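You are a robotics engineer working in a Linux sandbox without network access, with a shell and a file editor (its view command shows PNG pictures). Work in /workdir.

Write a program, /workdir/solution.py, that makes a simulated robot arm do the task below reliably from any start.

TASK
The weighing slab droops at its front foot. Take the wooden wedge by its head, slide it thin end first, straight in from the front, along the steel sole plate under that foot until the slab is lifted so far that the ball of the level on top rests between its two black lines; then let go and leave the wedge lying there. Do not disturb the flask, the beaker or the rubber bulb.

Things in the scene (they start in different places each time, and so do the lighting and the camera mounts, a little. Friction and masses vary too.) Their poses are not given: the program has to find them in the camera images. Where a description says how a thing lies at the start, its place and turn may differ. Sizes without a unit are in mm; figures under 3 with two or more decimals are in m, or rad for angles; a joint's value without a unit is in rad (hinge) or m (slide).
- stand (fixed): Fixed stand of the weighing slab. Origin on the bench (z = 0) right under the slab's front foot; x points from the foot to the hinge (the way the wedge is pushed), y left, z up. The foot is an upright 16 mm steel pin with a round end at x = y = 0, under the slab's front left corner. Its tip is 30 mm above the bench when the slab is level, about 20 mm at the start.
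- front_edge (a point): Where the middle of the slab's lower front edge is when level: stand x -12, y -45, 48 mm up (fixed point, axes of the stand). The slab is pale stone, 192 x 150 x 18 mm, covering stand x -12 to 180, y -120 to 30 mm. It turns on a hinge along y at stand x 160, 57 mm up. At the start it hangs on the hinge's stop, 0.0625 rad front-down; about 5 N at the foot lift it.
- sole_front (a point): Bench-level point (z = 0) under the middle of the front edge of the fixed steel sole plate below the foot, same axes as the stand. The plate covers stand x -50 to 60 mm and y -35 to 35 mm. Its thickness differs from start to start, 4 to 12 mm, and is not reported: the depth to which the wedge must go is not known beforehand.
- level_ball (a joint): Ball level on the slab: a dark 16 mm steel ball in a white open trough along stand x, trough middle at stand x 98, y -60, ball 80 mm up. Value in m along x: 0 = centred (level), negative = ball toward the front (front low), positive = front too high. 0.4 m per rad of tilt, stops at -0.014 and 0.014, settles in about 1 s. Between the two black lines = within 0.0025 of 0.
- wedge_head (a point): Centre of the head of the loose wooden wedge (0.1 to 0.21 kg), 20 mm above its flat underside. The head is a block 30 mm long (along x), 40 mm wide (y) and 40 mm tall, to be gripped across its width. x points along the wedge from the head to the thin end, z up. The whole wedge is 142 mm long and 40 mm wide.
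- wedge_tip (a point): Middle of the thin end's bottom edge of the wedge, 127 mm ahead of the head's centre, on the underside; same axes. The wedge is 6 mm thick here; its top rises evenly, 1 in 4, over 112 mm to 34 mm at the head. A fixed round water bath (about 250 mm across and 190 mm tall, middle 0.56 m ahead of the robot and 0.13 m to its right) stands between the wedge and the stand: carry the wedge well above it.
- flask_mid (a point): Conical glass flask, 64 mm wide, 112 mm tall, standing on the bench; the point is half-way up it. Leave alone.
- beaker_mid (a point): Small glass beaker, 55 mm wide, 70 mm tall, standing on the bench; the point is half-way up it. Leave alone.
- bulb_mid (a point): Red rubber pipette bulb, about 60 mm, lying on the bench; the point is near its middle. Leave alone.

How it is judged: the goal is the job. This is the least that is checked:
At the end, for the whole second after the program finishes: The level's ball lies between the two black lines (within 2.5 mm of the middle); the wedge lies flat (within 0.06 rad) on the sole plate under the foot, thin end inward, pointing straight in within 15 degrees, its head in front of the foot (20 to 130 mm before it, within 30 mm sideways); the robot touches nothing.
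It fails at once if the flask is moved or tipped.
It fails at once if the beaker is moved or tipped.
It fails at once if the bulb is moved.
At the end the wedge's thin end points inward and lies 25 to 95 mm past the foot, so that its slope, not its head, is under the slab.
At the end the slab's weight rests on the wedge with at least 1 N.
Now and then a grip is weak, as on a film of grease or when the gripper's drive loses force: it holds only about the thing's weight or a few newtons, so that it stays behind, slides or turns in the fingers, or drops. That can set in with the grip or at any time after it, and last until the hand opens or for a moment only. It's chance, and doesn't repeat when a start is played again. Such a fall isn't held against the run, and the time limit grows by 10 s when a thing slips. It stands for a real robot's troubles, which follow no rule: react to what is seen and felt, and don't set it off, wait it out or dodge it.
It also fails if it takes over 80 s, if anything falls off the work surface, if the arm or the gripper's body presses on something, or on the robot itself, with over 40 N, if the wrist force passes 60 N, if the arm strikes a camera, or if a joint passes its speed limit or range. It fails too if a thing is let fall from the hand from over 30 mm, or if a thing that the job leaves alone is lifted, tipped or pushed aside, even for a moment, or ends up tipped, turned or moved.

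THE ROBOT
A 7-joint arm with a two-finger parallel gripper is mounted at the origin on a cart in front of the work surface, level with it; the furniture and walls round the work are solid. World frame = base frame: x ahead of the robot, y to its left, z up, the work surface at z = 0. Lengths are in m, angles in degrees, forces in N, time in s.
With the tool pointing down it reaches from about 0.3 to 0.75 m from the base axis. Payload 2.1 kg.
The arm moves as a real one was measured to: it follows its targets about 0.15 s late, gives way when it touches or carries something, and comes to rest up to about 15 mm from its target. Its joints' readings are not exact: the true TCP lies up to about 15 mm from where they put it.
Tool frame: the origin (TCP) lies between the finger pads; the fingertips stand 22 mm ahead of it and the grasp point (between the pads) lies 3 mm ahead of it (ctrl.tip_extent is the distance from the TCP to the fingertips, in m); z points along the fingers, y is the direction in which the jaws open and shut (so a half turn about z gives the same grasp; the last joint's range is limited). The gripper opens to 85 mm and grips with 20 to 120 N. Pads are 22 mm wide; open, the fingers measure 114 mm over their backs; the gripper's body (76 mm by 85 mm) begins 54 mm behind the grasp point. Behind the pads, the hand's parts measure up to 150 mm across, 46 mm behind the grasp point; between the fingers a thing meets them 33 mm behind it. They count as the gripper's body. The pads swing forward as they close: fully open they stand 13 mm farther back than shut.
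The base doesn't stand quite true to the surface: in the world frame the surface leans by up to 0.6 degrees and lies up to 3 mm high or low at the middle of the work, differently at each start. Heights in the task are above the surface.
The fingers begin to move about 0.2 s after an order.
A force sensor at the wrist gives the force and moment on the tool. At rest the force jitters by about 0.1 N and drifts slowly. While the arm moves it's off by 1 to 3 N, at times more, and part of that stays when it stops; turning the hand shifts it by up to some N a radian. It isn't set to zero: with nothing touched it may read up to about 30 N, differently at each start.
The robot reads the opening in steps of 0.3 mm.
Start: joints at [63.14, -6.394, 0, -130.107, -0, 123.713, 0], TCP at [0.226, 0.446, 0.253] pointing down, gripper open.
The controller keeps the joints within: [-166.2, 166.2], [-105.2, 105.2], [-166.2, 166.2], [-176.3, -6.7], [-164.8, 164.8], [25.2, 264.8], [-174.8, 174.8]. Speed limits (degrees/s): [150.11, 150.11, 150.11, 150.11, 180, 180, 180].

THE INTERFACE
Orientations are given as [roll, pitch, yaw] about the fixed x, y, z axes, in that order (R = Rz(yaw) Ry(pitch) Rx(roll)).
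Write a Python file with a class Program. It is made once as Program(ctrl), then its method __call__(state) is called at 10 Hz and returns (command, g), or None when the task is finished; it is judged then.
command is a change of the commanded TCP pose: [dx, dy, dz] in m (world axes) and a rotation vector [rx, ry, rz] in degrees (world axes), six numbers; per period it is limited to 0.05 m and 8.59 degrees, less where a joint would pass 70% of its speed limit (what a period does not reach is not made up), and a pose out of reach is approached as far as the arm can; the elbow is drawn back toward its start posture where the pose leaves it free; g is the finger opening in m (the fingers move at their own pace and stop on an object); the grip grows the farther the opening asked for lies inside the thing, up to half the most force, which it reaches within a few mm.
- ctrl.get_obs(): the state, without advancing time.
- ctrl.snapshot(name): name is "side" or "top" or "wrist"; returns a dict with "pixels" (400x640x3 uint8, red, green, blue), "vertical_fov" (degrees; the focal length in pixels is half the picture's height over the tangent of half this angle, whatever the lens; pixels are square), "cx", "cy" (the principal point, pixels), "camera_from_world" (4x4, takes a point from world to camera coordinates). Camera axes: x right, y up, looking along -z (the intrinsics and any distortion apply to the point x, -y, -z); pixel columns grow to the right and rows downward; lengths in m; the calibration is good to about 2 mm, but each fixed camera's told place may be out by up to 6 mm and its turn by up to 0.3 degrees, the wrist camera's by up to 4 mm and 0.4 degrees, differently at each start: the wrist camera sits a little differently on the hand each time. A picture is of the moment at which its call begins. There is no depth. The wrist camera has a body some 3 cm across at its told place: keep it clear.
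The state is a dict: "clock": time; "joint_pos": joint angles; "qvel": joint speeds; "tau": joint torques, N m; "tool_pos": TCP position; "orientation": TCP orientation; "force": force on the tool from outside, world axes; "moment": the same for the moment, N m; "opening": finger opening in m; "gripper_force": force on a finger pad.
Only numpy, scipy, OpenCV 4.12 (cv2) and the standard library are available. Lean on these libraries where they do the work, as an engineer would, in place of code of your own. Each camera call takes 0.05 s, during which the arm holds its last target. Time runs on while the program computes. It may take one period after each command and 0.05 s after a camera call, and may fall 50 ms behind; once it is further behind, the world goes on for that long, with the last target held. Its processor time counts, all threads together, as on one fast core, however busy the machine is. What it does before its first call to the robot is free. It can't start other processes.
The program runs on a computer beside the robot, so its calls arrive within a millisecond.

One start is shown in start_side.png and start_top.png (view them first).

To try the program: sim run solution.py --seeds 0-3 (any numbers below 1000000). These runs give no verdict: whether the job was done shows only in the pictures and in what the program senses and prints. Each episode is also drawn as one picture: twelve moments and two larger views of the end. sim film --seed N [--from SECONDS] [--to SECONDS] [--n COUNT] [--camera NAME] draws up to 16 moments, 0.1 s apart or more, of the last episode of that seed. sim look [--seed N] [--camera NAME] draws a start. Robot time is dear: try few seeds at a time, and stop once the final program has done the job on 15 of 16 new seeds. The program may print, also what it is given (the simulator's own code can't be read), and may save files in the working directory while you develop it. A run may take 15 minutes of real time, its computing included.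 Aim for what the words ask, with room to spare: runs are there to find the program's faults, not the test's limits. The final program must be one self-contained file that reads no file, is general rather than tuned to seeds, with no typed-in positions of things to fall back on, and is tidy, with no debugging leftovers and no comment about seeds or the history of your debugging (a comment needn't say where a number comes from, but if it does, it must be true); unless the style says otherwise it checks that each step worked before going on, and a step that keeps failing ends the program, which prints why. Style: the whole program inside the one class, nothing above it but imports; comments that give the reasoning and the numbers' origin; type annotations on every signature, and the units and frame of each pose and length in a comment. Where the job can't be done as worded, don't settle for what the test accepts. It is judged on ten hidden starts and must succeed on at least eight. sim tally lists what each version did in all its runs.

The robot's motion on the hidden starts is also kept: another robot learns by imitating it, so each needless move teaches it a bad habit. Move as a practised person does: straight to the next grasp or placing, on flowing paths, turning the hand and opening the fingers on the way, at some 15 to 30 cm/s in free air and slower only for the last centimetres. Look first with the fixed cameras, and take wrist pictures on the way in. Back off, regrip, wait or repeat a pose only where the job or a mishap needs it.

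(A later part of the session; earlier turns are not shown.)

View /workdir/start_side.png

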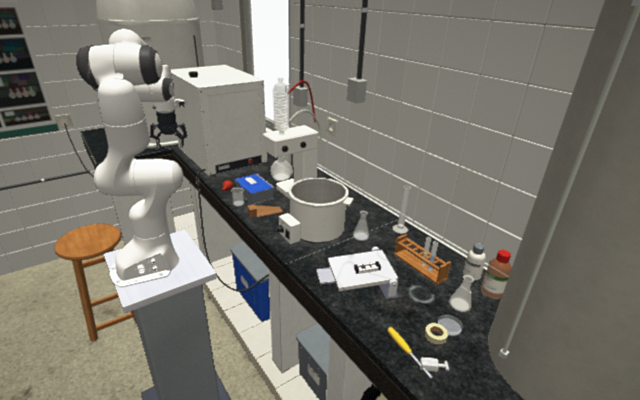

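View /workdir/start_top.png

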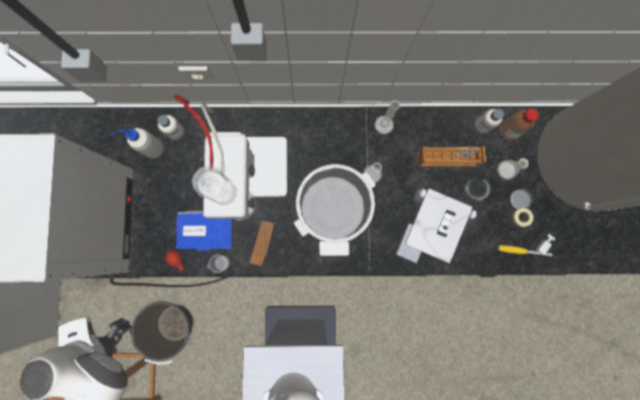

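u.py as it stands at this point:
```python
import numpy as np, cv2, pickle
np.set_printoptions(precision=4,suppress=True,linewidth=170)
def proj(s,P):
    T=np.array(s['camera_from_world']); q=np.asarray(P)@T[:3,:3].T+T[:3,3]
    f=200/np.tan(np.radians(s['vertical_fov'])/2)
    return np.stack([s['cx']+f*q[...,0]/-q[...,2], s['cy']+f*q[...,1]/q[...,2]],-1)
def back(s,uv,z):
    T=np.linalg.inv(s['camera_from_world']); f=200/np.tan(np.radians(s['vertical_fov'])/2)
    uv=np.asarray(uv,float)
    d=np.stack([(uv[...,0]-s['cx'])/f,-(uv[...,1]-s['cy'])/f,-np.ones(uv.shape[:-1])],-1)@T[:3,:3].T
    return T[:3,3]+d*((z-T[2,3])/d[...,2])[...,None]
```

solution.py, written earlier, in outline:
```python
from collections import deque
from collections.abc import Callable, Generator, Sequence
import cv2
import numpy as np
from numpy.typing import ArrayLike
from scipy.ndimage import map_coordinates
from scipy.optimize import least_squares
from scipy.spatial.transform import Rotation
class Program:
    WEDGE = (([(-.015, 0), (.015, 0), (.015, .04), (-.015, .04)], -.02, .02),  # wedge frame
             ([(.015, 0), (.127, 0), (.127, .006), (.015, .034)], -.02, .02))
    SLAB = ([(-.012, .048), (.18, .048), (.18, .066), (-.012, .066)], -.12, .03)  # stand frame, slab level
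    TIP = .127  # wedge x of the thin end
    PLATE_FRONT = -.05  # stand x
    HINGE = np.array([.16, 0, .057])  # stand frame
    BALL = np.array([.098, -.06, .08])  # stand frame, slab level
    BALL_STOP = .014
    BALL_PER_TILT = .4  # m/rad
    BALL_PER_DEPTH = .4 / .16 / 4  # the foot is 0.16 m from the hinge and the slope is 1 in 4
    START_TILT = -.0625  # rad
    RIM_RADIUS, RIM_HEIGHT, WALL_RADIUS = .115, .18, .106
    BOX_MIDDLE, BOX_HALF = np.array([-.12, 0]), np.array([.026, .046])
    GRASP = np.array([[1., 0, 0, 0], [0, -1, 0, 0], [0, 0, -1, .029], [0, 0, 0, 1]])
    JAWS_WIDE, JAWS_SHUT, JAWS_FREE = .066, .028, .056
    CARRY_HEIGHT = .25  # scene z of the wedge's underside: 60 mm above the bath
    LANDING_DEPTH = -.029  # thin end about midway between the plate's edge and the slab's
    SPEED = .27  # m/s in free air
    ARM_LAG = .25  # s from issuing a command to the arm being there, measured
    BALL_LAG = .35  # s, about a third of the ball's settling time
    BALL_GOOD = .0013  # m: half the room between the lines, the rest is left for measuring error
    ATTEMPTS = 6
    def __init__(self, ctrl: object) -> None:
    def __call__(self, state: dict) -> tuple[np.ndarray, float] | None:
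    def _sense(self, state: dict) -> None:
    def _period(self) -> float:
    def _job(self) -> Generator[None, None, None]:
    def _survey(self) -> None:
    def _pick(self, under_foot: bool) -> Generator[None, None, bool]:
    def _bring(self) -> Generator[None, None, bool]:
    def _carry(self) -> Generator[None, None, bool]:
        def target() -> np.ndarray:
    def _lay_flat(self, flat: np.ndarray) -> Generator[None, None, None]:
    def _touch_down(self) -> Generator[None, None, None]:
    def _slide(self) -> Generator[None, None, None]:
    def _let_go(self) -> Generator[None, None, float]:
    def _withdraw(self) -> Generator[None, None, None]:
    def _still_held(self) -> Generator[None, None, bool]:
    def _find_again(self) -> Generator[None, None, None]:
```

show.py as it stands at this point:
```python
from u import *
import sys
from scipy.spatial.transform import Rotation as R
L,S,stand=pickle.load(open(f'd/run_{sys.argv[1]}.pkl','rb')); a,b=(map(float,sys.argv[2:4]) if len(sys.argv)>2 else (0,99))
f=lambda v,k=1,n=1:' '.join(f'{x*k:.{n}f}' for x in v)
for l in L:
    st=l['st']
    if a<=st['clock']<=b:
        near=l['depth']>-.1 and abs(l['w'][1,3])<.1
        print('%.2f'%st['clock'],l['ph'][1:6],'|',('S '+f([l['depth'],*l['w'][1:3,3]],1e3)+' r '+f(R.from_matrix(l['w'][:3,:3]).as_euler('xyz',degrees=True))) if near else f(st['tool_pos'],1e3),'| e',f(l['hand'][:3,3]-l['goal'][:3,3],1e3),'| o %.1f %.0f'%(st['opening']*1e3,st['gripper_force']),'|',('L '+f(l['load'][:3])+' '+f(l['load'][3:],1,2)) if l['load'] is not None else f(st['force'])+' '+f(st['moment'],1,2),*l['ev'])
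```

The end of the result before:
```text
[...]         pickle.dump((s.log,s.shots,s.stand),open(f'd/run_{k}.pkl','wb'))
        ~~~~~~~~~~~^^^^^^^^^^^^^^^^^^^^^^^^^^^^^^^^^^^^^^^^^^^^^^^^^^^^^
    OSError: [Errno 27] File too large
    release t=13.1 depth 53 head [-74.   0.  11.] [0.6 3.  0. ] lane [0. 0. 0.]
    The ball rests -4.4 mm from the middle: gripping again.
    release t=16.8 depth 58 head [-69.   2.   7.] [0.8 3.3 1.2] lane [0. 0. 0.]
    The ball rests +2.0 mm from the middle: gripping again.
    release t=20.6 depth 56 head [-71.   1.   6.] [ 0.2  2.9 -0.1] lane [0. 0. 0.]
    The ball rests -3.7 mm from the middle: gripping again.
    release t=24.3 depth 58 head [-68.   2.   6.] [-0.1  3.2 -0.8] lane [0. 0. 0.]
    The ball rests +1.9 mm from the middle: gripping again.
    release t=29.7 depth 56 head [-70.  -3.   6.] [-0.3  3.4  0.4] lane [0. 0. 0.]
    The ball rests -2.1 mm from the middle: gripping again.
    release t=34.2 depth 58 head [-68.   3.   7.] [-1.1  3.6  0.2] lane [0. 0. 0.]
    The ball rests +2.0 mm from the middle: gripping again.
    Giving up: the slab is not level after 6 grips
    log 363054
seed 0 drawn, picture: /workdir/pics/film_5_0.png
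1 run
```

```bash
cd /workdir; ls -la d; python - <<'E'
import pickle
u=pickle._Unpickler(open('d/run_363054.pkl','rb'))
try: u.load()
except Exception as e: print(e)
st=[x for m in u.metastack for x in m]+u.stack
L=st[0]; S=[x for x in st if isinstance(x,tuple) and len(x)==5 and isinstance(x[1],str)]
pickle.dump((L,S,None),open('d/run_0.pkl','wb'))
E
python show.py 0 0 18
```

View /workdir/pics/film_5_0.png

```text
total 92680
drwxr-xr-x 2 agent agent     4096 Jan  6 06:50 .
drwxr-xr-x 5 agent agent     4096 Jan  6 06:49 ..
-rw-r--r-- 1 agent agent 20866569 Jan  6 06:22 fly.pkl
-rw-r--r-- 1 agent agent 67108864 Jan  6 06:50 run_363054.pkl
-rw-r--r-- 1 agent agent  2305581 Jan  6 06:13 start_85888519.pkl
-rw-r--r-- 1 agent agent  2305581 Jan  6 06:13 start_92091798.pkl
-rw-r--r-- 1 agent agent  2305581 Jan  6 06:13 start_94039092.pkl

0.00 pick | 225.9 446.0 251.0 | e -3.1 5.1 1.0 | o 85.4 0 | 2.6 4.8 -8.1 0.11 -0.15 -0.06 fit1 [ 557.1 -363.2    0. ] [ -0.  -44.7] 0.69 fit1 [ 5.499e+02 -3.607e+02 -3.000e-01] [  0.  -44.7] 0.82 fit2 [449.7  78.    0.5] [-0.  17.8] 1.00 fit2 [5.542e+02 1.101e+02 5.000e-01] [   0.  -163.7] 0.79
0.40 pick | 225.9 446.0 251.0 | e -15.9 26.1 5.1 | o 85.4 0 | 2.6 4.8 -8.0 0.12 -0.15 -0.06
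0.50 pick | 226.4 445.4 250.8 | e -26.4 43.8 8.4 | o 85.4 0 | 1.2 5.9 -7.2 0.20 -0.04 -0.04
0.60 pick | 233.5 436.7 246.9 | e -33.1 57.8 8.9 | o 73.2 0 | -0.2 6.8 -7.6 0.30 0.00 -0.06
0.70 pick | 249.4 415.7 240.2 | e -31.1 59.6 6.6 | o 66.1 0 | 1.2 5.7 -8.3 0.20 -0.14 -0.06
0.80 pick | 266.8 390.7 235.1 | e -27.5 57.3 6.0 | o 66.1 0 | 2.3 5.5 -9.2 0.16 -0.22 -0.05
0.90 pick | 281.8 365.8 231.6 | e -26.4 55.2 6.9 | o 66.1 0 | 2.3 4.2 -8.5 0.15 -0.22 -0.06
1.00 pick | 294.2 342.0 228.4 | e -27.8 54.1 8.1 | o 66.1 0 | 2.9 5.2 -8.9 0.14 -0.18 -0.05
1.10 pick | 306.1 318.9 225.0 | e -29.8 53.7 9.1 | o 66.1 0 | 2.6 5.0 -8.4 0.15 -0.17 -0.06
1.20 pick | 318.7 295.6 221.0 | e -31.0 53.3 9.6 | o 66.1 0 | 3.6 6.0 -8.6 0.14 -0.17 -0.06
1.30 pick | 332.0 272.3 216.8 | e -31.6 52.6 9.8 | o 66.1 0 | 1.5 4.7 -8.4 0.12 -0.16 -0.06
1.40 pick | 345.5 249.1 212.5 | e -31.9 52.2 9.9 | o 66.1 0 | 3.1 6.3 -8.7 0.11 -0.18 -0.05
1.50 pick | 358.7 226.3 208.3 | e -32.5 52.2 10.2 | o 66.1 0 | 3.8 5.9 -8.4 0.10 -0.18 -0.05 fit1 [457.7  74.2  11.7] [-0.  18.3] 0.73
1.65 pick | 375.8 194.8 203.6 | e -39.3 56.2 8.3 | o 66.1 0 | 4.3 4.1 -7.6 -0.03 -0.22 -0.05
1.75 pick | 383.7 180.2 202.1 | e -46.5 64.2 13.1 | o 66.1 0 | 2.1 7.0 -8.5 0.23 -0.03 -0.05 fit1 [456.8  72.5  10. ] [-0.  18.5] 0.85
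1.90 pick | 405.2 142.2 198.5 | e -42.1 54.2 33.5 | o 66.1 0 | 4.9 2.5 -8.0 -0.06 -0.19 -0.05
2.00 pick | 417.3 119.4 194.9 | e -36.6 42.3 53.0 | o 66.1 0 | 3.7 3.9 -6.9 0.04 -0.09 -0.04 fit1 [456.2  70.4   3.1] [-0.  19.1] 0.80
2.15 pick | 435.6 86.4 177.0 | e -20.5 14.0 71.0 | o 66.1 0 | 3.8 2.9 -8.0 -0.11 -0.17 -0.05
2.25 pick | 442.5 73.8 158.4 | e -13.6 2.2 72.7 | o 66.1 0 | 4.4 2.7 -6.2 -0.05 -0.13 -0.04 fit1 [452.9  70.8   6.7] [-0.  19.2] 0.98
2.40 pick | 448.1 68.8 119.3 | e -6.7 -2.5 55.6 | o 66.1 0 | 4.4 3.6 -9.6 0.06 -0.16 -0.03
2.50 pick | 448.8 67.6 94.7 | e -5.2 -3.5 42.2 | o 66.1 0 | 3.6 3.8 -9.0 0.07 -0.15 -0.04
2.60 pick | 448.8 68.4 74.1 | e -4.7 -2.6 30.0 | o 66.1 0 | 3.6 3.4 -8.6 0.11 -0.14 -0.05
2.70 pick | 448.2 68.6 56.6 | e -5.1 -2.3 17.9 | o 66.1 0 | 3.6 4.8 -9.7 0.10 -0.10 -0.04
2.80 pick | 448.6 68.4 44.6 | e -4.5 -2.5 8.3 | o 66.1 0 | 4.2 4.0 -9.6 0.09 -0.10 -0.04
2.90 pick | 450.3 68.5 37.9 | e -2.6 -2.3 2.1 | o 66.1 0 | 4.1 3.7 -8.5 0.09 -0.12 -0.03
3.00 move_ | 452.3 69.0 35.0 | e -0.5 -1.8 -0.7 | o 66.1 0 | 3.6 3.4 -8.3 0.10 -0.13 -0.04
3.10 move_ | 454.0 69.7 34.9 | e 1.1 -1.2 -0.9 | o 66.1 0 | 4.1 4.4 -8.1 0.09 -0.12 -0.04
3.20 move_ | 455.3 70.4 35.4 | e 2.4 -0.4 -0.3 | o 66.1 0 | 3.7 3.7 -8.1 0.08 -0.13 -0.04
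3.30 move_ | 455.7 71.0 35.5 | e 2.8 0.2 -0.3 | o 52.9 0 | 3.8 3.9 -8.2 0.08 -0.13 -0.04
3.40 move_ | 455.8 71.9 35.7 | e 3.0 1.0 -0.1 | o 39.3 61 | 3.6 4.4 -8.2 0.17 -0.06 -0.02
3.50 carry | 456.1 72.4 36.1 | e 3.3 1.6 -5.7 | o 39.3 60 | 3.9 4.3 -9.7 0.07 -0.08 -0.05 fit1 [-1.  -1.4 32.2] [-0.  -2.3] 0.97
3.65 carry | 455.9 72.5 35.7 | e 3.1 2.2 -28.5 | o 39.3 61 | 2.8 4.1 -5.6 -0.01 0.15 -0.03
3.75 carry | 456.1 72.4 36.0 | e 3.4 4.9 -49.0 | o 39.3 60 | 3.3 4.1 -10.9 0.05 0.01 -0.03 fit1 [-0.9 -1.4 32.2] [ 0.1 -2.4] 0.97
3.90 carry | 461.8 73.1 47.6 | e 9.2 12.8 -77.3 | o 39.3 60 | 4.1 3.8 -11.3 0.06 -0.07 -0.04
4.00 carry | 464.3 73.1 63.3 | e 11.9 18.1 -88.0 | o 39.3 60 | 2.4 5.1 -11.8 0.10 0.01 -0.04
4.10 carry | 467.5 69.9 90.0 | e 15.2 20.3 -87.8 | o 39.3 60 | 4.2 3.9 -11.7 0.08 -0.01 -0.04 fit1 [-0.9 -1.4 32.1] [ 0.1 -2.4] 0.97
4.25 carry | 469.5 60.5 144.2 | e 17.3 21.5 -72.7 | o 39.3 60 | 4.9 2.7 -6.4 0.02 -0.18 -0.04
4.35 carry | 462.0 52.9 167.4 | e 10.2 26.9 -73.0 | o 39.3 62 | 3.0 2.4 -11.7 -0.19 0.20 -0.08
4.45 carry | 461.0 46.3 192.8 | e 9.6 39.2 -66.7 | o 39.3 62 | 4.2 5.4 -12.2 0.08 -0.00 -0.03 fit1 [-0.9 -1.4 32.3] [ 0.  -2.4] 0.97
4.60 carry | 461.9 30.7 238.5 | e 11.2 60.3 -37.2 | o 39.3 62 | 5.3 4.4 -7.1 0.03 -0.13 -0.04
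4.70 carry | 458.6 17.4 256.2 | e 8.5 73.8 -22.5 | o 39.3 62 | 3.3 4.5 -8.6 0.26 0.01 -0.01
4.80 carry | 456.3 -8.2 269.1 | e 6.9 75.3 -9.9 | o 39.3 62 | 3.5 4.9 -9.9 0.25 -0.00 -0.01 fit1 [-0.9 -1.4 32.3] [-0.  -2.4] 0.97
4.95 carry | 453.9 -57.7 281.0 | e 5.3 66.2 2.0 | o 39.3 62 | 4.6 0.7 -8.2 -0.25 -0.03 -0.04
5.05 carry | 451.3 -77.1 281.4 | e 3.3 73.8 2.4 | o 39.3 62 | 4.1 4.0 -9.9 0.19 -0.02 -0.01
5.15 carry | 448.3 -102.6 280.8 | e 0.9 75.3 1.8 | o 39.3 62 | 1.8 4.2 -11.5 0.26 -0.02 -0.01 fit1 [-0.5 -1.4 32.5] [ 0.1 -2.4] 0.97
5.30 carry | 444.2 -151.6 281.0 | e -2.2 66.6 4.1 | o 39.3 62 | 4.5 -0.7 -10.0 -0.20 0.02 -0.02
5.45 carry | S -96.2 59.9 246.2 r 0.6 -1.0 14.5 | e -1.5 76.0 20.0 | o 39.3 62 | 3.7 2.9 -9.2 0.13 -0.01 -0.00 fit2 [-7.6 -9.8 34.4] [-0.4 -0.2] 0.90
5.60 carry | S -70.9 36.7 245.0 r 0.1 -1.0 9.6 | e -2.0 60.3 54.9 | o 39.3 62 | 4.3 2.9 -8.0 0.13 -0.10 0.00 fit1 [-0.7 -1.4 32.5] [-0.2 -2.4] 0.97
5.75 carry | S -47.8 3.2 233.6 r -0.7 -0.1 4.6 | e -10.3 17.8 84.2 | o 39.3 62 | 3.6 -1.2 -7.3 -0.15 0.05 -0.01 fit2 [ -8.9 -11.1  34.7] [-0.4 -0.1] 0.87
5.90 carry | S -32.8 -11.9 202.9 r -1.0 0.6 1.1 | e -11.2 -9.6 92.3 | o 39.3 62 | 3.3 -1.6 -7.7 -0.10 0.01 -0.01 fit2 [ -8.9 -11.3  34.3] [-0.4  0.1] 0.89
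6.05 carry | S -29.3 -9.5 157.8 r -1.5 1.3 -0.0 | e -6.8 -14.8 79.3 | o 39.3 62 | 4.2 1.4 -9.9 0.04 -0.11 -0.00 fit1 [-0.8 -1.4 32.5] [ 0.1 -2.4] 0.97
6.20 carry | S -34.8 -3.6 114.7 r -1.8 1.6 -0.4 | e -4.9 -10.2 61.1 | o 39.3 62 | 3.8 2.0 -10.4 0.14 -0.13 -0.01 fit2 [-10.4 -10.5  33.6] [-0.4  0.1] 0.72
6.35 carry | S -37.4 -0.0 77.4 r -1.8 1.5 -1.0 | e -4.8 -5.9 46.3 | o 39.3 62 | 3.3 1.8 -9.8 0.13 -0.12 -0.00 fit2 [ -9.2 -10.   37.2] [-0.4  0.2] 0.72
6.50 carry | S -39.1 2.4 52.0 r -1.7 1.2 -1.8 | e -4.7 -2.9 33.2 | o 39.3 62 | 2.6 1.6 -10.6 0.12 -0.11 -0.00 fit1 [-0.9 -1.4 32.4] [ 0.  -2.5] 0.97
6.65 carry | S -39.5 4.2 31.8 r -1.5 1.0 -2.0 | e -4.0 -1.3 18.6 | o 39.3 62 | 4.5 1.7 -10.4 0.12 -0.12 -0.01
6.75 carry | S -39.1 4.8 21.4 r -1.3 0.9 -2.0 | e -3.3 -1.2 9.5 | o 39.3 62 | 3.9 1.6 -9.5 0.12 -0.11 -0.00
6.85 touch | S -38.5 5.3 12.5 r -1.1 0.7 -1.8 | e -2.7 -1.3 2.4 | o 39.3 62 | L 0.0 0.0 0.0 0.00 0.00 0.00
6.95 touch | S -37.7 5.8 6.8 r -0.9 0.5 -1.5 | e -2.0 -1.5 -1.5 | o 39.3 62 | L -1.7 -1.0 1.4 -0.04 0.10 0.10
7.05 touch | S -35.4 6.9 6.1 r -0.5 0.1 -1.2 | e 0.1 -2.3 -0.4 | o 39.3 62 | L 0.0 -0.6 0.8 -0.02 0.03 0.06
7.15 touch | S -34.9 7.7 5.9 r -0.2 0.0 -0.8 | e 0.9 -2.1 1.2 | o 39.3 62 | L -0.7 -0.3 0.2 -0.05 0.01 0.01
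7.25 touch | S -34.7 8.5 5.7 r 0.0 -0.0 -0.6 | e 1.6 -1.8 2.8 | o 39.3 62 | L -0.4 -0.2 -0.4 -0.05 -0.06 0.01
7.35 touch | S -34.6 9.2 5.6 r 0.2 -0.0 -0.4 | e 2.1 -1.4 4.4 | o 39.3 62 | L 0.0 -0.2 1.0 -0.12 0.06 -0.01
7.45 slide | S -34.6 9.7 5.3 r 0.3 -0.1 -0.3 | e 1.6 1.6 1.3 | o 39.3 62 | L -0.1 -0.4 1.4 -0.18 0.01 -0.01
7.55 slide | S -34.6 9.9 4.8 r 0.5 -0.2 -0.4 | e 0.9 4.5 0.7 | o 39.3 62 | L -0.8 -0.2 2.7 -0.20 0.20 -0.03
7.65 slide | S -34.1 10.0 4.8 r 0.6 -0.3 -0.4 | e 0.4 7.0 0.6 | o 39.3 62 | L -0.9 0.3 2.4 -0.01 0.23 -0.02
7.75 slide | S -33.6 9.4 4.8 r 0.7 -0.3 -0.3 | e -0.3 8.8 0.8 | o 39.3 62 | L -1.0 0.7 1.8 0.08 0.14 -0.03 fit1 [-0.8 -1.4 32.3] [ 0.3 -2.5] 0.97
7.90 slide | S -31.7 7.3 5.4 r 0.8 -0.4 -0.3 | e -1.7 9.5 2.0 | o 39.3 62 | L -0.3 0.6 -0.3 -0.00 -0.01 -0.05
8.00 slide | S -30.8 5.7 5.5 r 0.9 -0.4 -0.4 | e -3.2 9.7 2.5 | o 39.3 62 | L -0.4 -0.1 -0.7 -0.01 0.01 0.02
8.10 slide | S -28.7 4.5 5.5 r 1.0 -0.5 -0.4 | e -3.6 9.2 2.9 | o 39.3 62 | L -0.3 0.5 -0.5 -0.03 0.02 -0.05
8.20 slide | S -25.8 3.3 5.2 r 1.1 -0.6 -0.4 | e -3.3 7.9 3.0 | o 39.3 62 | L -0.6 -0.0 -0.2 -0.03 0.02 0.01 fit1 [-0.9 -1.4 32.3] [ 0.1 -2.5] 0.97
8.35 slide | S -21.9 2.6 4.9 r 1.1 -0.7 -0.3 | e -2.3 6.7 3.0 | o 39.3 62 | L -0.2 -0.4 0.9 -0.03 0.14 0.06
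8.45 slide | S -20.4 2.5 4.7 r 1.1 -0.8 -0.2 | e -2.1 7.0 3.1 | o 39.3 62 | L -0.8 0.0 0.9 -0.03 0.15 0.01
8.55 slide | S -18.6 2.4 4.7 r 1.1 -0.9 -0.2 | e -1.9 7.1 3.4 | o 39.3 62 | L -0.5 0.3 0.3 -0.03 0.11 -0.02
8.65 slide | S -16.5 1.9 4.5 r 1.1 -1.0 -0.1 | e -1.8 6.7 3.5 | o 39.3 62 | L -0.1 -0.3 0.6 -0.01 0.12 0.05 fit1 [-0.9 -1.4 32.3] [ 0.2 -2.5] 0.97
8.80 slide | S -13.5 1.4 4.3 r 1.2 -1.1 -0.1 | e -1.8 6.3 3.5 | o 39.3 62 | L -0.5 0.4 1.2 -0.03 0.18 -0.03
8.90 slide | S -12.0 1.3 4.3 r 1.2 -1.2 -0.0 | e -2.0 6.6 3.7 | o 39.3 62 | L -0.7 0.0 1.1 -0.03 0.19 -0.00
9.00 slide | S -10.1 1.2 4.2 r 1.2 -1.3 -0.0 | e -1.8 6.5 3.7 | o 39.3 62 | L -0.6 -0.1 1.5 -0.03 0.24 0.03
9.10 slide | S -7.5 0.9 4.0 r 1.2 -1.4 0.0 | e -1.4 5.9 3.7 | o 39.3 62 | L -0.9 -0.0 1.6 -0.03 0.24 0.02 fit1 [-0.9 -1.4 32.3] [ 0.1 -2.5] 0.97
9.25 slide | S -4.0 0.7 3.9 r 1.2 -1.5 0.1 | e -0.7 5.2 3.5 | o 39.3 62 | L -0.8 0.2 2.3 -0.05 0.32 0.00
9.35 slide | S -2.3 0.8 3.9 r 1.3 -1.6 0.1 | e -0.7 5.3 3.5 | o 39.3 62 | L -0.7 0.4 1.8 -0.06 0.28 -0.04
9.45 slide | S -0.3 0.8 3.9 r 1.3 -1.7 0.1 | e -0.4 5.1 3.6 | o 39.3 62 | L -0.9 0.3 1.8 -0.07 0.30 -0.01
9.55 slide | S 2.3 0.7 3.7 r 1.3 -1.8 0.2 | e 0.2 4.6 3.5 | o 39.3 62 | L -0.8 0.3 2.0 -0.06 0.31 -0.02 fit1 [-0.9 -1.4 32.2] [ 0.2 -2.5] 0.97
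9.70 slide | S 5.2 0.6 3.8 r 1.3 -1.8 0.2 | e 0.5 4.3 3.5 | o 39.3 62 | L -0.7 0.2 2.5 -0.06 0.36 0.00
9.80 slide | S 6.4 0.6 4.0 r 1.3 -1.8 0.2 | e 0.2 4.7 3.5 | o 39.3 62 | L -1.0 0.2 2.5 -0.08 0.37 -0.02
9.90 slide | S 7.9 0.5 4.2 r 1.3 -1.7 0.3 | e -0.1 5.0 3.7 | o 39.3 62 | L -1.4 0.1 2.2 -0.05 0.34 -0.01
10.00 slide | S 9.9 0.4 4.3 r 1.3 -1.6 0.3 | e 0.0 4.8 3.9 | o 39.3 62 | L -1.2 0.4 2.3 -0.07 0.36 -0.03 fit1 [-0.9 -1.4 32.2] [ 0.1 -2.4] 0.97
10.15 slide | S 12.4 0.2 4.6 r 1.3 -1.4 0.3 | e -0.3 4.9 3.6 | o 39.3 63 | L -2.2 0.6 4.0 -0.13 0.76 -0.07
10.25 slide | S 13.0 0.2 4.8 r 1.3 -1.2 0.3 | e -1.2 5.8 3.6 | o 39.3 63 | L -2.3 0.0 3.4 -0.09 0.70 0.00
10.35 slide | S 14.0 0.1 5.2 r 1.2 -1.0 0.4 | e -1.9 6.4 3.8 | o 39.3 63 | L -2.1 -0.1 2.8 -0.10 0.76 0.01
10.45 slide | S 15.3 0.0 5.5 r 1.2 -0.7 0.4 | e -2.5 6.8 3.9 | o 39.3 63 | L -3.4 0.4 3.6 -0.13 1.01 -0.05 fit1 [-0.9 -1.4 32.2] [ 0.1 -2.4] 0.97
10.60 slide | S 16.8 -0.1 6.0 r 1.1 -0.3 0.5 | e -3.6 7.7 3.7 | o 39.3 63 | L -3.6 0.3 4.7 -0.16 1.32 -0.05
10.70 slide | S 17.5 -0.1 6.3 r 1.1 -0.1 0.5 | e -4.6 8.6 3.6 | o 39.3 63 | L -3.9 0.4 4.6 -0.18 1.39 -0.04
10.80 slide | S 18.3 -0.2 6.6 r 1.1 0.2 0.6 | e -5.6 9.5 3.6 | o 39.3 62 | L -5.7 -0.2 4.1 -0.19 1.60 0.03 ball -14.8
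10.95 slide | S 20.6 -0.1 6.7 r 0.9 0.6 0.8 | e -6.5 10.4 3.4 | o 39.3 62 | L -6.3 0.4 3.6 -0.21 1.43 -0.04 fit1 [-0.8 -1.4 32.3] [ 0.4 -2.4] 0.97 ball -15.0
11.15 slide | S 22.8 0.1 6.8 r 0.9 0.7 0.8 | e -7.0 11.3 3.1 | o 39.3 62 | L -6.6 0.1 3.8 -0.18 1.36 0.00 ball -14.8
11.30 slide | S 25.3 0.2 7.1 r 0.8 0.9 0.9 | e -7.2 11.7 3.2 | o 39.3 62 | L -6.4 -0.0 3.4 -0.11 1.32 0.02 ball -14.6
11.45 slide | S 28.7 0.3 7.4 r 0.7 1.1 1.0 | e -6.5 11.4 3.3 | o 39.3 62 | L -6.2 0.3 2.9 -0.10 1.24 -0.00 ball -14.6
11.60 slide | S 33.1 0.6 7.8 r 0.7 1.3 0.8 | e -5.1 10.6 3.3 | o 39.3 62 | L -6.4 0.8 3.9 -0.06 1.25 -0.02 fit1 [-0.7 -1.4 32.3] [ 0.5 -2.4] 0.97 ball -14.2
11.80 slide | S 36.0 0.7 8.0 r 0.6 1.4 0.7 | e -4.6 10.6 3.2 | o 39.3 62 | L -6.2 0.8 3.7 -0.04 1.15 -0.03 ball -14.0
11.95 slide | S 38.4 0.8 8.3 r 0.6 1.6 0.5 | e -4.5 10.8 3.4 | o 39.3 62 | L -5.6 1.1 3.1 -0.03 1.10 -0.04 ball -13.2
12.10 slide | S 41.0 0.7 8.7 r 0.6 1.8 0.4 | e -4.3 10.7 3.6 | o 39.3 62 | L -6.2 0.8 3.2 -0.01 1.07 -0.01 ball -12.4
12.25 slide | S 44.5 0.5 9.1 r 0.6 2.0 0.2 | e -3.2 9.5 3.8 | o 39.3 62 | L -6.8 0.8 3.4 -0.03 1.04 -0.00 fit1 [-0.6 -1.4 32.3] [ 0.6 -2.4] 0.97 ball -10.0
12.45 slide | S 46.9 0.4 9.4 r 0.6 2.2 0.2 | e -2.5 8.7 3.7 | o 39.3 62 | L -6.5 0.5 4.0 -0.02 1.00 0.01 ball -8.6
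12.60 slide | S 48.7 0.3 9.7 r 0.6 2.3 0.1 | e -1.9 8.1 3.6 | o 39.3 62 | L -6.2 1.2 3.9 -0.05 0.97 -0.04 ball -6.4
12.75 slide | S 50.3 0.2 10.1 r 0.6 2.5 0.1 | e -1.4 7.4 3.6 | o 39.3 62 | L -6.4 0.5 4.1 -0.03 0.96 0.02 ball -5.2
12.90 slide | S 51.8 0.2 10.6 r 0.6 2.8 0.0 | e -0.8 6.7 3.7 | o 39.3 62 | L -6.1 0.4 4.0 -0.07 0.91 0.01 fit1 [-0.6 -1.3 32.3] [ 0.7 -2.4] 0.97 ball -3.2
13.10 move_ | S 52.6 0.1 11.0 r 0.6 3.0 0.0 | e 3.5 2.4 3.7 | o 39.3 62 | L -6.3 0.8 3.8 -0.07 0.91 -0.02 ball -1.0
13.25 move_ | S 52.9 0.1 11.4 r 0.6 3.2 -0.0 | e 3.8 2.0 4.1 | o 39.3 62 | L -5.8 0.5 3.9 -0.09 0.86 -0.00
13.35 move_ | S 52.9 0.1 11.4 r 0.6 3.2 -0.0 | e 3.9 2.0 4.2 | o 39.3 62 | L -3.8 0.2 3.7 -0.10 0.36 -0.00
13.45 move_ | S 52.4 -0.3 10.2 r 0.6 3.3 -0.1 | e 3.2 2.1 2.9 | o 52.5 0 | L -0.7 0.4 1.1 -0.02 -0.01 -0.02
13.55 let_g | S 51.8 -1.1 8.7 r 0.6 3.4 -0.1 | e 2.3 1.9 1.4 | o 55.9 0 | L -0.4 0.3 0.3 -0.02 -0.07 -0.02 ball 1.6
13.70 let_g | S 52.0 -1.2 8.2 r 0.6 3.4 -0.2 | e 2.4 1.6 0.9 | o 55.9 0 | L 0.1 0.2 0.4 -0.01 -0.07 0.00 ball -0.2
13.85 let_g | S 52.4 -0.8 8.5 r 0.6 3.4 -0.2 | e 2.9 1.7 1.2 | o 55.9 0 | L -0.0 0.3 0.5 -0.00 -0.05 -0.02 ball -1.6
14.00 let_g | S 52.4 -0.8 8.5 r 0.6 3.4 -0.2 | e 2.9 1.7 1.2 | o 55.9 0 | L -0.1 0.4 0.6 0.00 -0.04 -0.02 ball -3.4
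14.15 let_g | S 52.4 -0.9 8.5 r 0.6 3.4 -0.2 | e 2.9 1.6 1.2 | o 55.9 0 | L -0.3 0.3 0.5 -0.01 -0.06 -0.02 ball -3.8
14.30 let_g | S 52.4 -0.9 8.5 r 0.6 3.4 -0.2 | e 2.9 1.6 1.2 | o 55.9 0 | L -0.1 0.3 0.6 -0.01 -0.05 -0.02 ball -4.2
14.45 let_g | S 52.3 -0.9 8.5 r 0.6 3.4 -0.2 | e 2.9 1.6 1.2 | o 55.9 0 | L -0.1 0.1 0.6 -0.01 -0.05 -0.01 ball -4.4
14.60 pick | S 52.3 -0.9 8.5 r 0.6 3.4 -0.2 | e -1.2 -2.6 5.1 | o 55.9 0 | L -0.1 0.2 0.5 -0.01 -0.06 -0.01 ball -4.4 fit1 [ 504.4 -322.8   10.9] [  3.  -41.8] 0.83
14.80 move_ | S 52.3 -0.8 8.5 r 0.6 3.4 -0.1 | e -1.2 -2.5 5.1 | o 55.9 0 | L 0.0 -0.2 0.7 -0.04 -0.05 0.02
14.90 move_ | S 51.2 1.5 7.7 r 0.8 3.5 0.5 | e -0.2 -0.2 4.3 | o 55.9 0 | L -0.1 -0.4 0.3 0.01 -0.07 0.04
15.00 move_ | S 49.3 4.0 5.8 r 1.1 3.8 1.5 | e 0.5 2.6 2.3 | o 55.9 0 | L -0.1 0.1 0.2 0.01 -0.08 -0.01
15.10 move_ | S 48.4 3.5 4.3 r 1.0 3.9 2.1 | e -0.2 2.9 0.7 | o 42.7 1 | L -1.3 -0.6 1.8 -0.36 0.24 0.01
15.20 move_ | S 48.7 2.7 4.6 r 1.0 3.8 2.4 | e -0.4 2.2 1.1 | o 39.7 61 | L -2.6 -0.4 4.5 -0.31 0.90 -0.05
15.30 slide | S 52.4 2.6 7.0 r 0.9 3.0 2.6 | e -1.0 3.3 -2.7 | o 39.7 61 | L -3.0 -0.1 5.8 -0.25 1.19 -0.09 fit1 [ 2.6 -1.3 29.5] [3.5 1.5] 0.97 ball -4.4
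15.50 slide | S 52.4 2.6 7.0 r 0.9 3.0 2.6 | e -1.5 4.5 -3.3 | o 39.7 61 | L -2.8 -0.1 5.5 -0.28 1.13 -0.09 ball -4.0
15.65 slide | S 52.5 2.6 7.1 r 0.9 2.9 2.6 | e -1.8 5.6 -3.8 | o 39.7 61 | L -3.9 -0.0 4.5 -0.24 1.32 -0.08 ball -4.0
15.80 slide | S 52.7 2.6 7.2 r 0.9 2.9 2.6 | e -2.2 6.7 -4.0 | o 39.7 61 | L -5.3 0.3 3.2 -0.18 1.51 -0.09 fit1 [ 2.5 -1.2 29.4] [3.6 1.6] 0.97 ball -4.0
16.00 slide | S 52.7 2.5 7.2 r 0.9 2.9 2.6 | e -2.5 7.8 -4.1 | o 39.7 61 | L -5.4 0.4 2.7 -0.16 1.53 -0.08 ball -4.0
16.15 slide | S 52.8 2.5 7.3 r 0.9 2.9 2.6 | e -2.8 8.9 -3.7 | o 39.7 60 | L -4.6 0.8 -0.2 -0.02 1.07 -0.07 ball -4.0
16.30 slide | S 53.5 2.6 7.3 r 0.9 3.0 2.4 | e -2.4 9.6 -3.2 | o 39.7 59 | L -4.2 1.1 -0.9 0.11 0.92 -0.03 ball -4.0
16.45 slide | S 55.1 2.6 7.3 r 0.8 3.1 1.8 | e -1.4 9.5 -2.8 | o 39.7 60 | L -4.4 2.0 -0.8 0.23 0.81 -0.08 fit1 [ 2.6 -1.2 29.5] [3.7 1.6] 0.97 ball -3.8
16.65 slide | S 56.5 2.2 7.3 r 0.8 3.2 1.5 | e -0.7 9.2 -2.4 | o 39.7 60 | L -4.5 1.9 -0.3 0.26 0.80 -0.05 ball -3.6
16.80 move_ | S 57.7 1.6 7.3 r 0.8 3.3 1.2 | e 2.3 5.5 -2.6 | o 39.7 60 | L -4.2 2.5 -0.2 0.34 0.73 -0.07 ball -2.0
16.95 move_ | S 59.0 0.6 7.3 r 0.8 3.4 1.0 | e 2.5 3.9 -2.6 | o 39.7 60 | L -3.7 2.3 0.3 0.38 0.69 -0.04
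17.05 move_ | S 59.2 0.3 7.3 r 0.8 3.4 0.9 | e 2.4 3.5 -2.6 | o 39.7 59 | L -1.0 2.3 -0.6 0.39 -0.06 -0.05
17.15 move_ | S 59.9 -0.7 7.6 r 0.8 3.3 0.7 | e 2.2 2.3 -2.4 | o 52.9 0 | L -0.6 0.3 0.7 -0.01 -0.04 -0.03
17.25 let_g | S 61.3 -2.3 8.2 r 0.8 3.2 0.5 | e 1.9 0.2 -1.7 | o 55.9 0 | L -0.1 -0.2 0.6 -0.03 -0.09 0.02 ball 2.0
17.40 let_g | S 61.7 -2.9 8.3 r 0.8 3.2 0.4 | e 1.7 -0.4 -1.6 | o 55.9 0 | L -0.1 0.2 0.4 0.00 -0.09 -0.03 ball 2.0
17.55 pick | S 61.7 -2.9 8.3 r 0.8 3.2 0.4 | e -0.7 -4.0 -0.4 | o 55.9 0 | L 0.0 -0.0 0.0 -0.03 -0.11 -0.01 ball 2.0 fit1 [ 507.  -326.9   13.6] [  3.3 -46.3] 0.86
17.75 move_ | S 61.7 -2.9 8.3 r 0.8 3.2 0.4 | e -0.7 -3.9 -0.4 | o 55.9 0 | L -0.1 0.1 0.1 -0.02 -0.11 -0.01
17.85 move_ | S 61.5 -2.1 8.3 r 0.8 3.2 0.2 | e -0.3 -3.3 -0.4 | o 55.9 0 | L -0.2 0.3 0.0 -0.04 -0.11 -0.03
17.95 move_ | S 61.2 -0.3 8.4 r 0.8 3.2 -0.1 | e 0.7 -1.8 -0.4 | o 55.9 0 | L -0.5 0.7 0.8 -0.01 -0.06 -0.04
```

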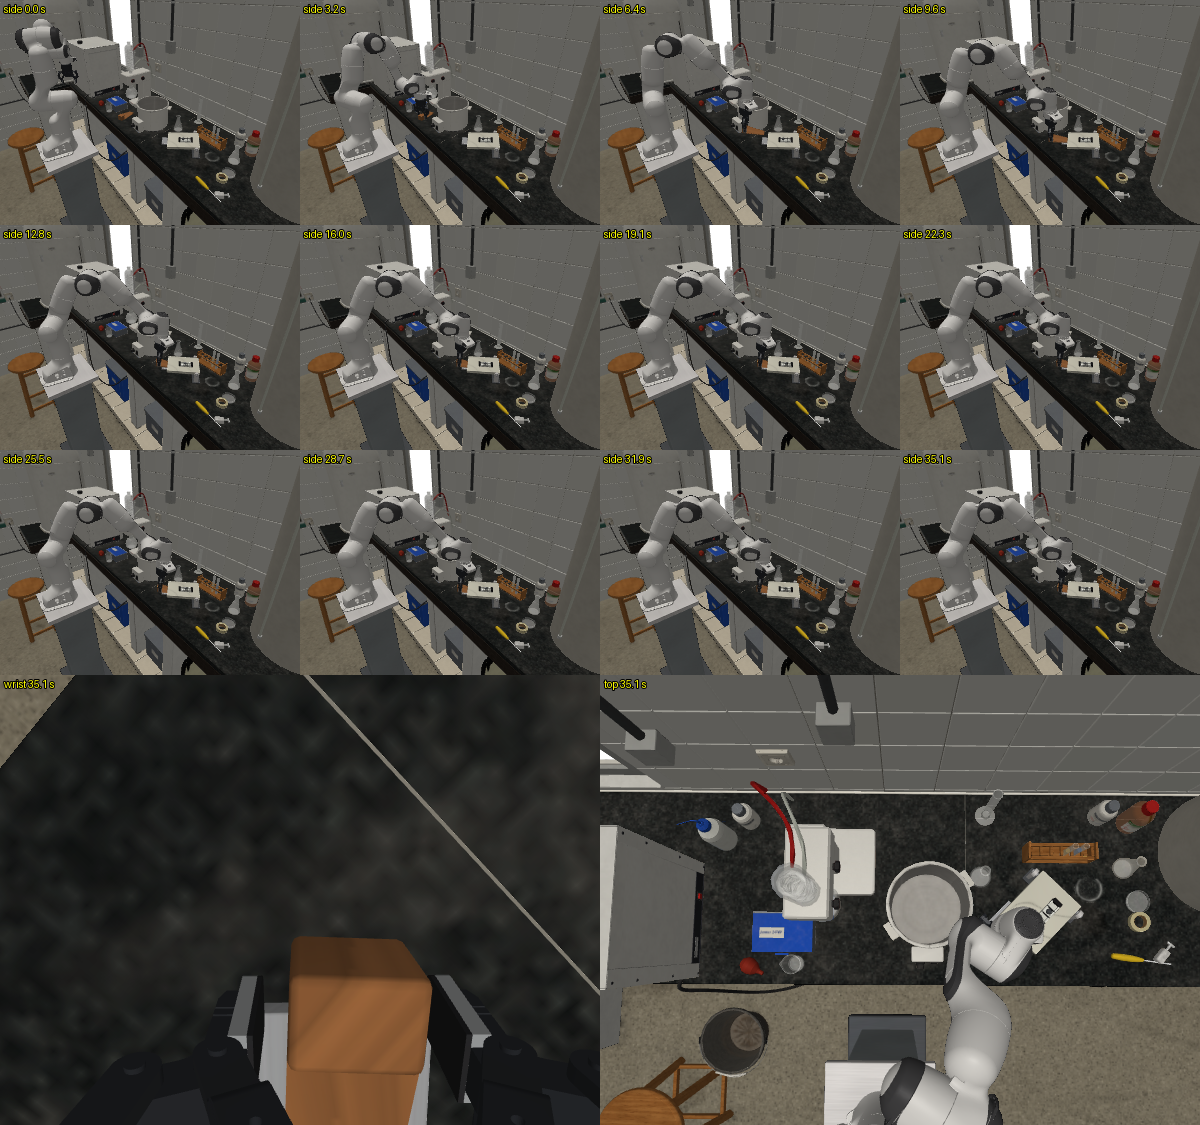

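```bash
cd /workdir; rm d/run_363054.pkl; cat > ov.py <<'E'
from u import *
import sys
from solution import Program as P
L,S,stand=pickle.load(open(f'd/run_{sys.argv[1]}.pkl','rb')); a,b=map(float,sys.argv[2:4]); cams=sys.argv[4]
p=P.__new__(P); parts=[p._prism(*x) for x in P.WEDGE]; O=[]
for t,n,v,hand,w in S:
    if a<=t<=b and n[0] in cams:
        im=v['pixels'] if v['pixels'].ndim==3 else cv2.imdecode(v['pixels'],1)
        k,c=(6,p._project(v,p._apply(w,[.056,0,0]))) if n!='wrist' else (.75,np.array([320,200]))
        M=np.array([[k,0,240-k*c[0]],[0,k,180-k*c[1]]]); o=cv2.warpAffine(im,M,(480,360),flags=cv2.INTER_CUBIC)
        for q in parts: cv2.polylines(o,[cv2.convexHull(np.int32((p._project(v,p._apply(w,q))-c)*k+[240,180]))],True,(0,255,0))
        cv2.putText(o,'%.2f'%t,(5,20),0,.7,(0,255,255),2); O.append(o)
O=O[::max(1,-(-len(O)//16))]
while len(O)%4: O.append(0*O[0])
cv2.imwrite('m.png',np.vstack([np.hstack(O[i:i+4]) for i in range(0,len(O),4)])[...,::-1])
E
python ov.py 0 5.2 11 ts; python - <<'E'
from u import *
L,S,_=pickle.load(open('d/run_0.pkl','rb'))
q=np.radians(L[0]['st']['joint_pos']);T=np.eye(4)
for (a,d,al),t in zip([(0,.333,0),(0,0,-1),(0,.316,1),(.0825,0,1),(-.0825,.384,-1),(0,0,1),(.088,.107,1)],q):
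    al*=np.pi/2;c,s,ca,sa=np.cos(t),np.sin(t),np.cos(al),np.sin(al)
    T=T@np.array([[c,-s,0,a],[s*ca,c*ca,-sa,-d*sa],[s*sa,c*sa,ca,d*ca],[0,0,0,1]])
print(T[:3,3]-L[0]['st']['tool_pos'])
W=np.array([np.r_[l['st']['force'],l['st']['moment']] for l in L if l['st']['opening']>.055 and l['st']['clock']>13]); print(W.std(0)); print(np.corrcoef(W.T))
E
```

View /workdir/m.png

```text
[0.0003 0.0006 0.1514]
[0.2107 0.179  0.1839 0.0157 0.0189 0.0055]
[[ 1.      0.4252  0.0574  0.2348 -0.3451 -0.0756]
 [ 0.4252  1.      0.1153  0.3798 -0.1272 -0.0993]
 [ 0.0574  0.1153  1.      0.1772 -0.0682  0.1017]
 [ 0.2348  0.3798  0.1772  1.     -0.3285 -0.0652]
 [-0.3451 -0.1272 -0.0682 -0.3285  1.      0.3038]
 [-0.0756 -0.0993  0.1017 -0.0652  0.3038  1.    ]]
```

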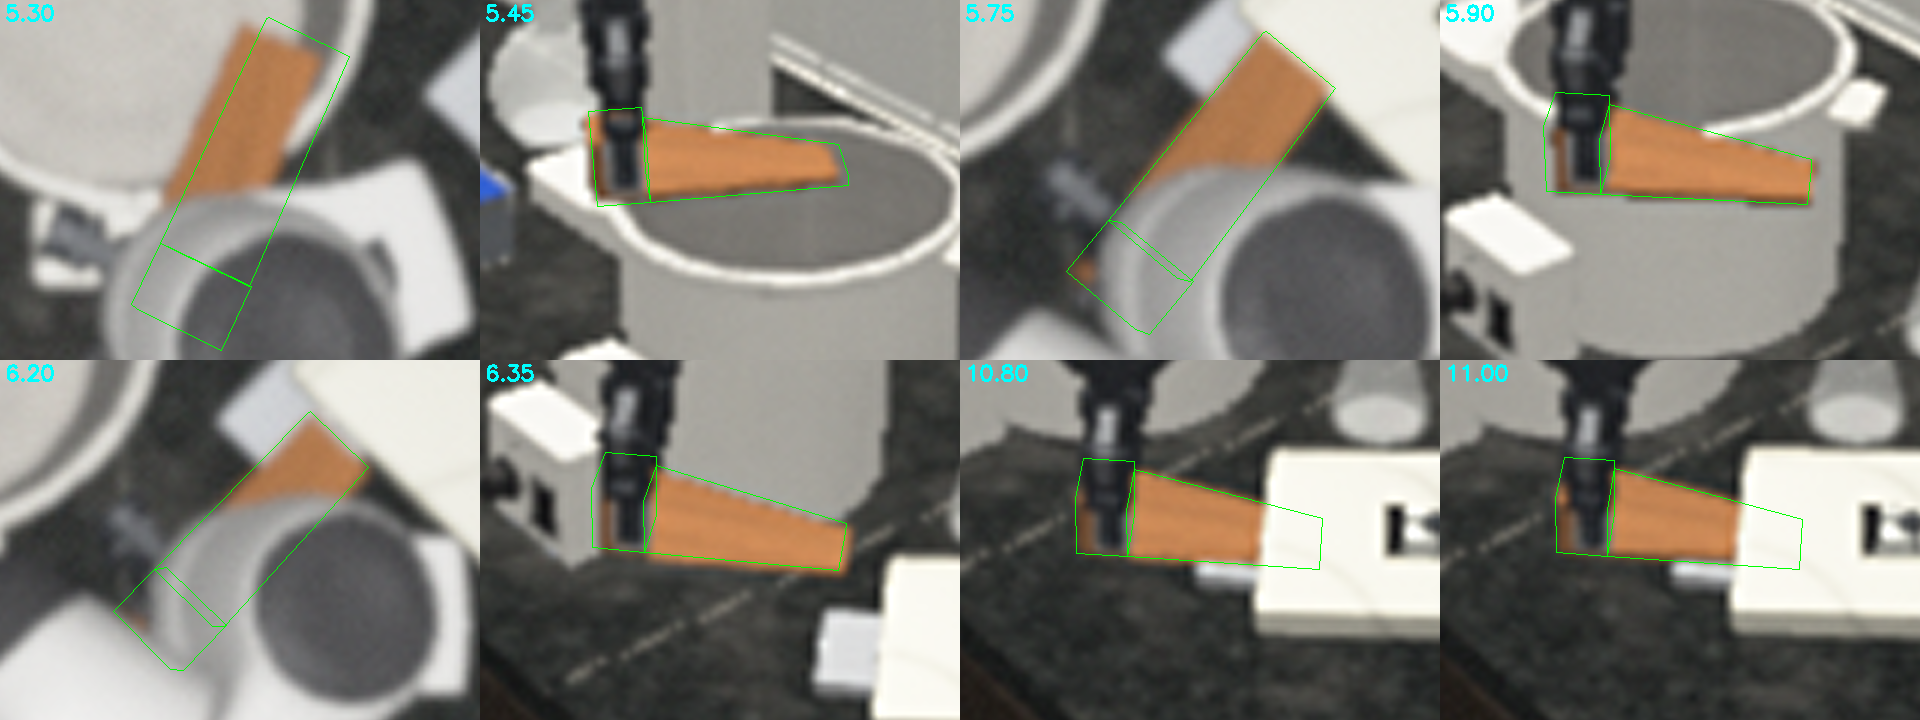

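```bash
cd /workdir; cat solution.py > probe3.py; cat >> probe3.py <<'E'

import pickle
Base=Program
class Program(Base):
    def _job(s):
        s.jaws=0; L=[]
        e=s._pose((.43,-.005,.012))@s.GRASP
        for _ in s._travel([e[:3,3]+[0,0.03,.15]],s._nudged(e,[0,.012,0,0,0,0])): yield
        for i in range(5): yield
        s.trimming=False
        for i in range(5): L.append((s.hand,s.wrench)); yield
        w0=s.wrench
        while s.wrench[2]-w0[2]<7 and s.goal[2,3]>-.01:
            s.goal=s._nudged(s.goal,[0,0,-.0015,0,0,0]); L.append((s.hand,s.wrench)); yield
        for d,n in (([.0015,0,0],10),([-.0015,0,0],18),([0,.0015,0],10),([0,0,.004],7),([0,0,0],6)):
            for i in range(n): s.goal=s._nudged(s.goal,d+[0,0,0]); L.append((s.hand,s.wrench)); yield
        pickle.dump(L,open('d/cal.pkl','wb'))
E
sim run probe3.py --seeds 4; python - <<'E'
from u import *
L=pickle.load(open('d/cal.pkl','rb')); W=np.array([w for h,w in L]); W-=W[:5].mean(0)
W=np.array([(w.reshape(2,3)@h[:3,:3]).ravel() for (h,_),w in zip(L,W)])
for (h,_),w in list(zip(L,W))[::2]: print((h[:3,3]*1e3).round(1),w.round(2))
print(np.linalg.lstsq(np.c_[W[:,:3],np.ones(len(W))],W[:,3:],rcond=None)[0])
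E
```

```text
seed 4: ran (11.4 s)
  peaks (forces smoothed over 0.04 s; joint_speed as a share of its limit): {'wrist_N': 21.68, 'joint_speed': 0.29}
seed 4 drawn, picture: /workdir/pics/film_6_4.png
1 run
[431.7   7.7  41.4] [ 0.05  0.02  0.04  0.    0.01 -0.  ]
[431.6   8.1  41.1] [ 0.19 -0.03  0.02 -0.   -0.   -0.  ]
[431.4   8.4  40.9] [-0.25  0.04 -0.01 -0.   -0.    0.01]
[431.3   8.7  40.7] [-0.21  0.15  0.13 -0.01  0.01 -0.  ]
[430.7   9.   40. ] [-0.1   0.29 -0.05 -0.01  0.01  0.  ]
[429.9   9.   37.1] [-0.3   0.12 -0.17 -0.01  0.01 -0.  ]
[429.6   9.   33.8] [-0.3  -0.08  0.21 -0.01  0.01 -0.01]
[429.6   8.9  30.9] [-0.06  0.4  -0.39 -0.01  0.01 -0.01]
[429.7   8.8  28.4] [-5.51 -0.54 -9.14  0.13 -1.55  0.01]
[429.7   8.8  28.4] [ -6.37  -0.06 -12.43  -0.03  -1.74   0.01]
[429.9   8.7  28.4] [ -9.12  -0.13 -14.13  -0.04  -2.51   0.01]
[430.    8.7  28.5] [-11.62  -0.36 -15.75  -0.01  -3.24   0.02]
[430.1   8.7  28.5] [-13.84  -0.09 -16.54  -0.01  -3.83   0.04]
[437.9   8.8  29.7] [-0.33  0.64 -0.23 -0.01 -0.   -0.01]
[445.6   8.4  28.6] [ 0.48 -0.22 -0.71 -0.01  0.11 -0.01]
[445.7   8.4  28.4] [-2.7   0.23 -9.2   0.   -0.76 -0.  ]
[445.6   8.4  28.3] [ -2.1   -0.12 -10.88   0.02  -0.59   0.  ]
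[445.4   8.4  28.3] [ 0.59 -0.11 -9.1   0.04  0.17  0.02]
[445.2   8.4  28.3] [ 2.39  0.04 -8.23  0.07  0.63  0.01]
[445.    8.5  28.3] [ 4.08 -0.19 -7.31  0.1   1.11 -0.  ]
[444.7   8.6  28.3] [ 5.87 -0.49 -6.45  0.13  1.58  0.01]
[443.6   8.6  28.3] [ 6.37 -0.62 -6.46  0.11  1.71 -0.01]
[440.8   8.5  28.3] [ 6.63 -0.38 -6.03  0.11  1.69 -0.01]
[437.9   8.6  28.3] [ 5.74  0.34 -6.   -0.23  1.59 -0.01]
[437.1   9.   28.3] [ 5.62  3.05 -6.41 -0.86  1.46 -0.03]
[436.6   9.6  28.3] [ 4.26  4.3  -7.26 -1.25  1.19 -0.04]
[435.4  11.2  28.3] [ 3.45  5.8  -7.47 -1.53  0.93 -0.04]
[434.5  13.   28.3] [ 3.08  6.3  -8.34 -1.73  0.73 -0.05]
[433.5  15.6  28.4] [ 1.89  3.87 -4.25 -1.    0.43 -0.03]
[430.2  21.5  28.9] [-0.68 -0.41 -0.08  0.02 -0.06  0.01]
[430.7  22.9  34.6] [-0.49 -0.07  0.36 -0.02 -0.04  0.01]
[431.3  23.5  43.9] [-0.18  0.06 -0.16 -0.02 -0.03 -0.01]
[429.9  23.6  48.2] [-0.08  0.48 -0.21 -0.03 -0.04 -0.01]
[428.7  23.5  47.8] [-0.27  0.2   0.15 -0.02 -0.04 -0.01]
[[-0.0008  0.2671 -0.001 ]
 [-0.2721 -0.0018 -0.0071]
 [ 0.0044  0.0082 -0.0006]
 [ 0.0192  0.0452 -0.0026]]
```

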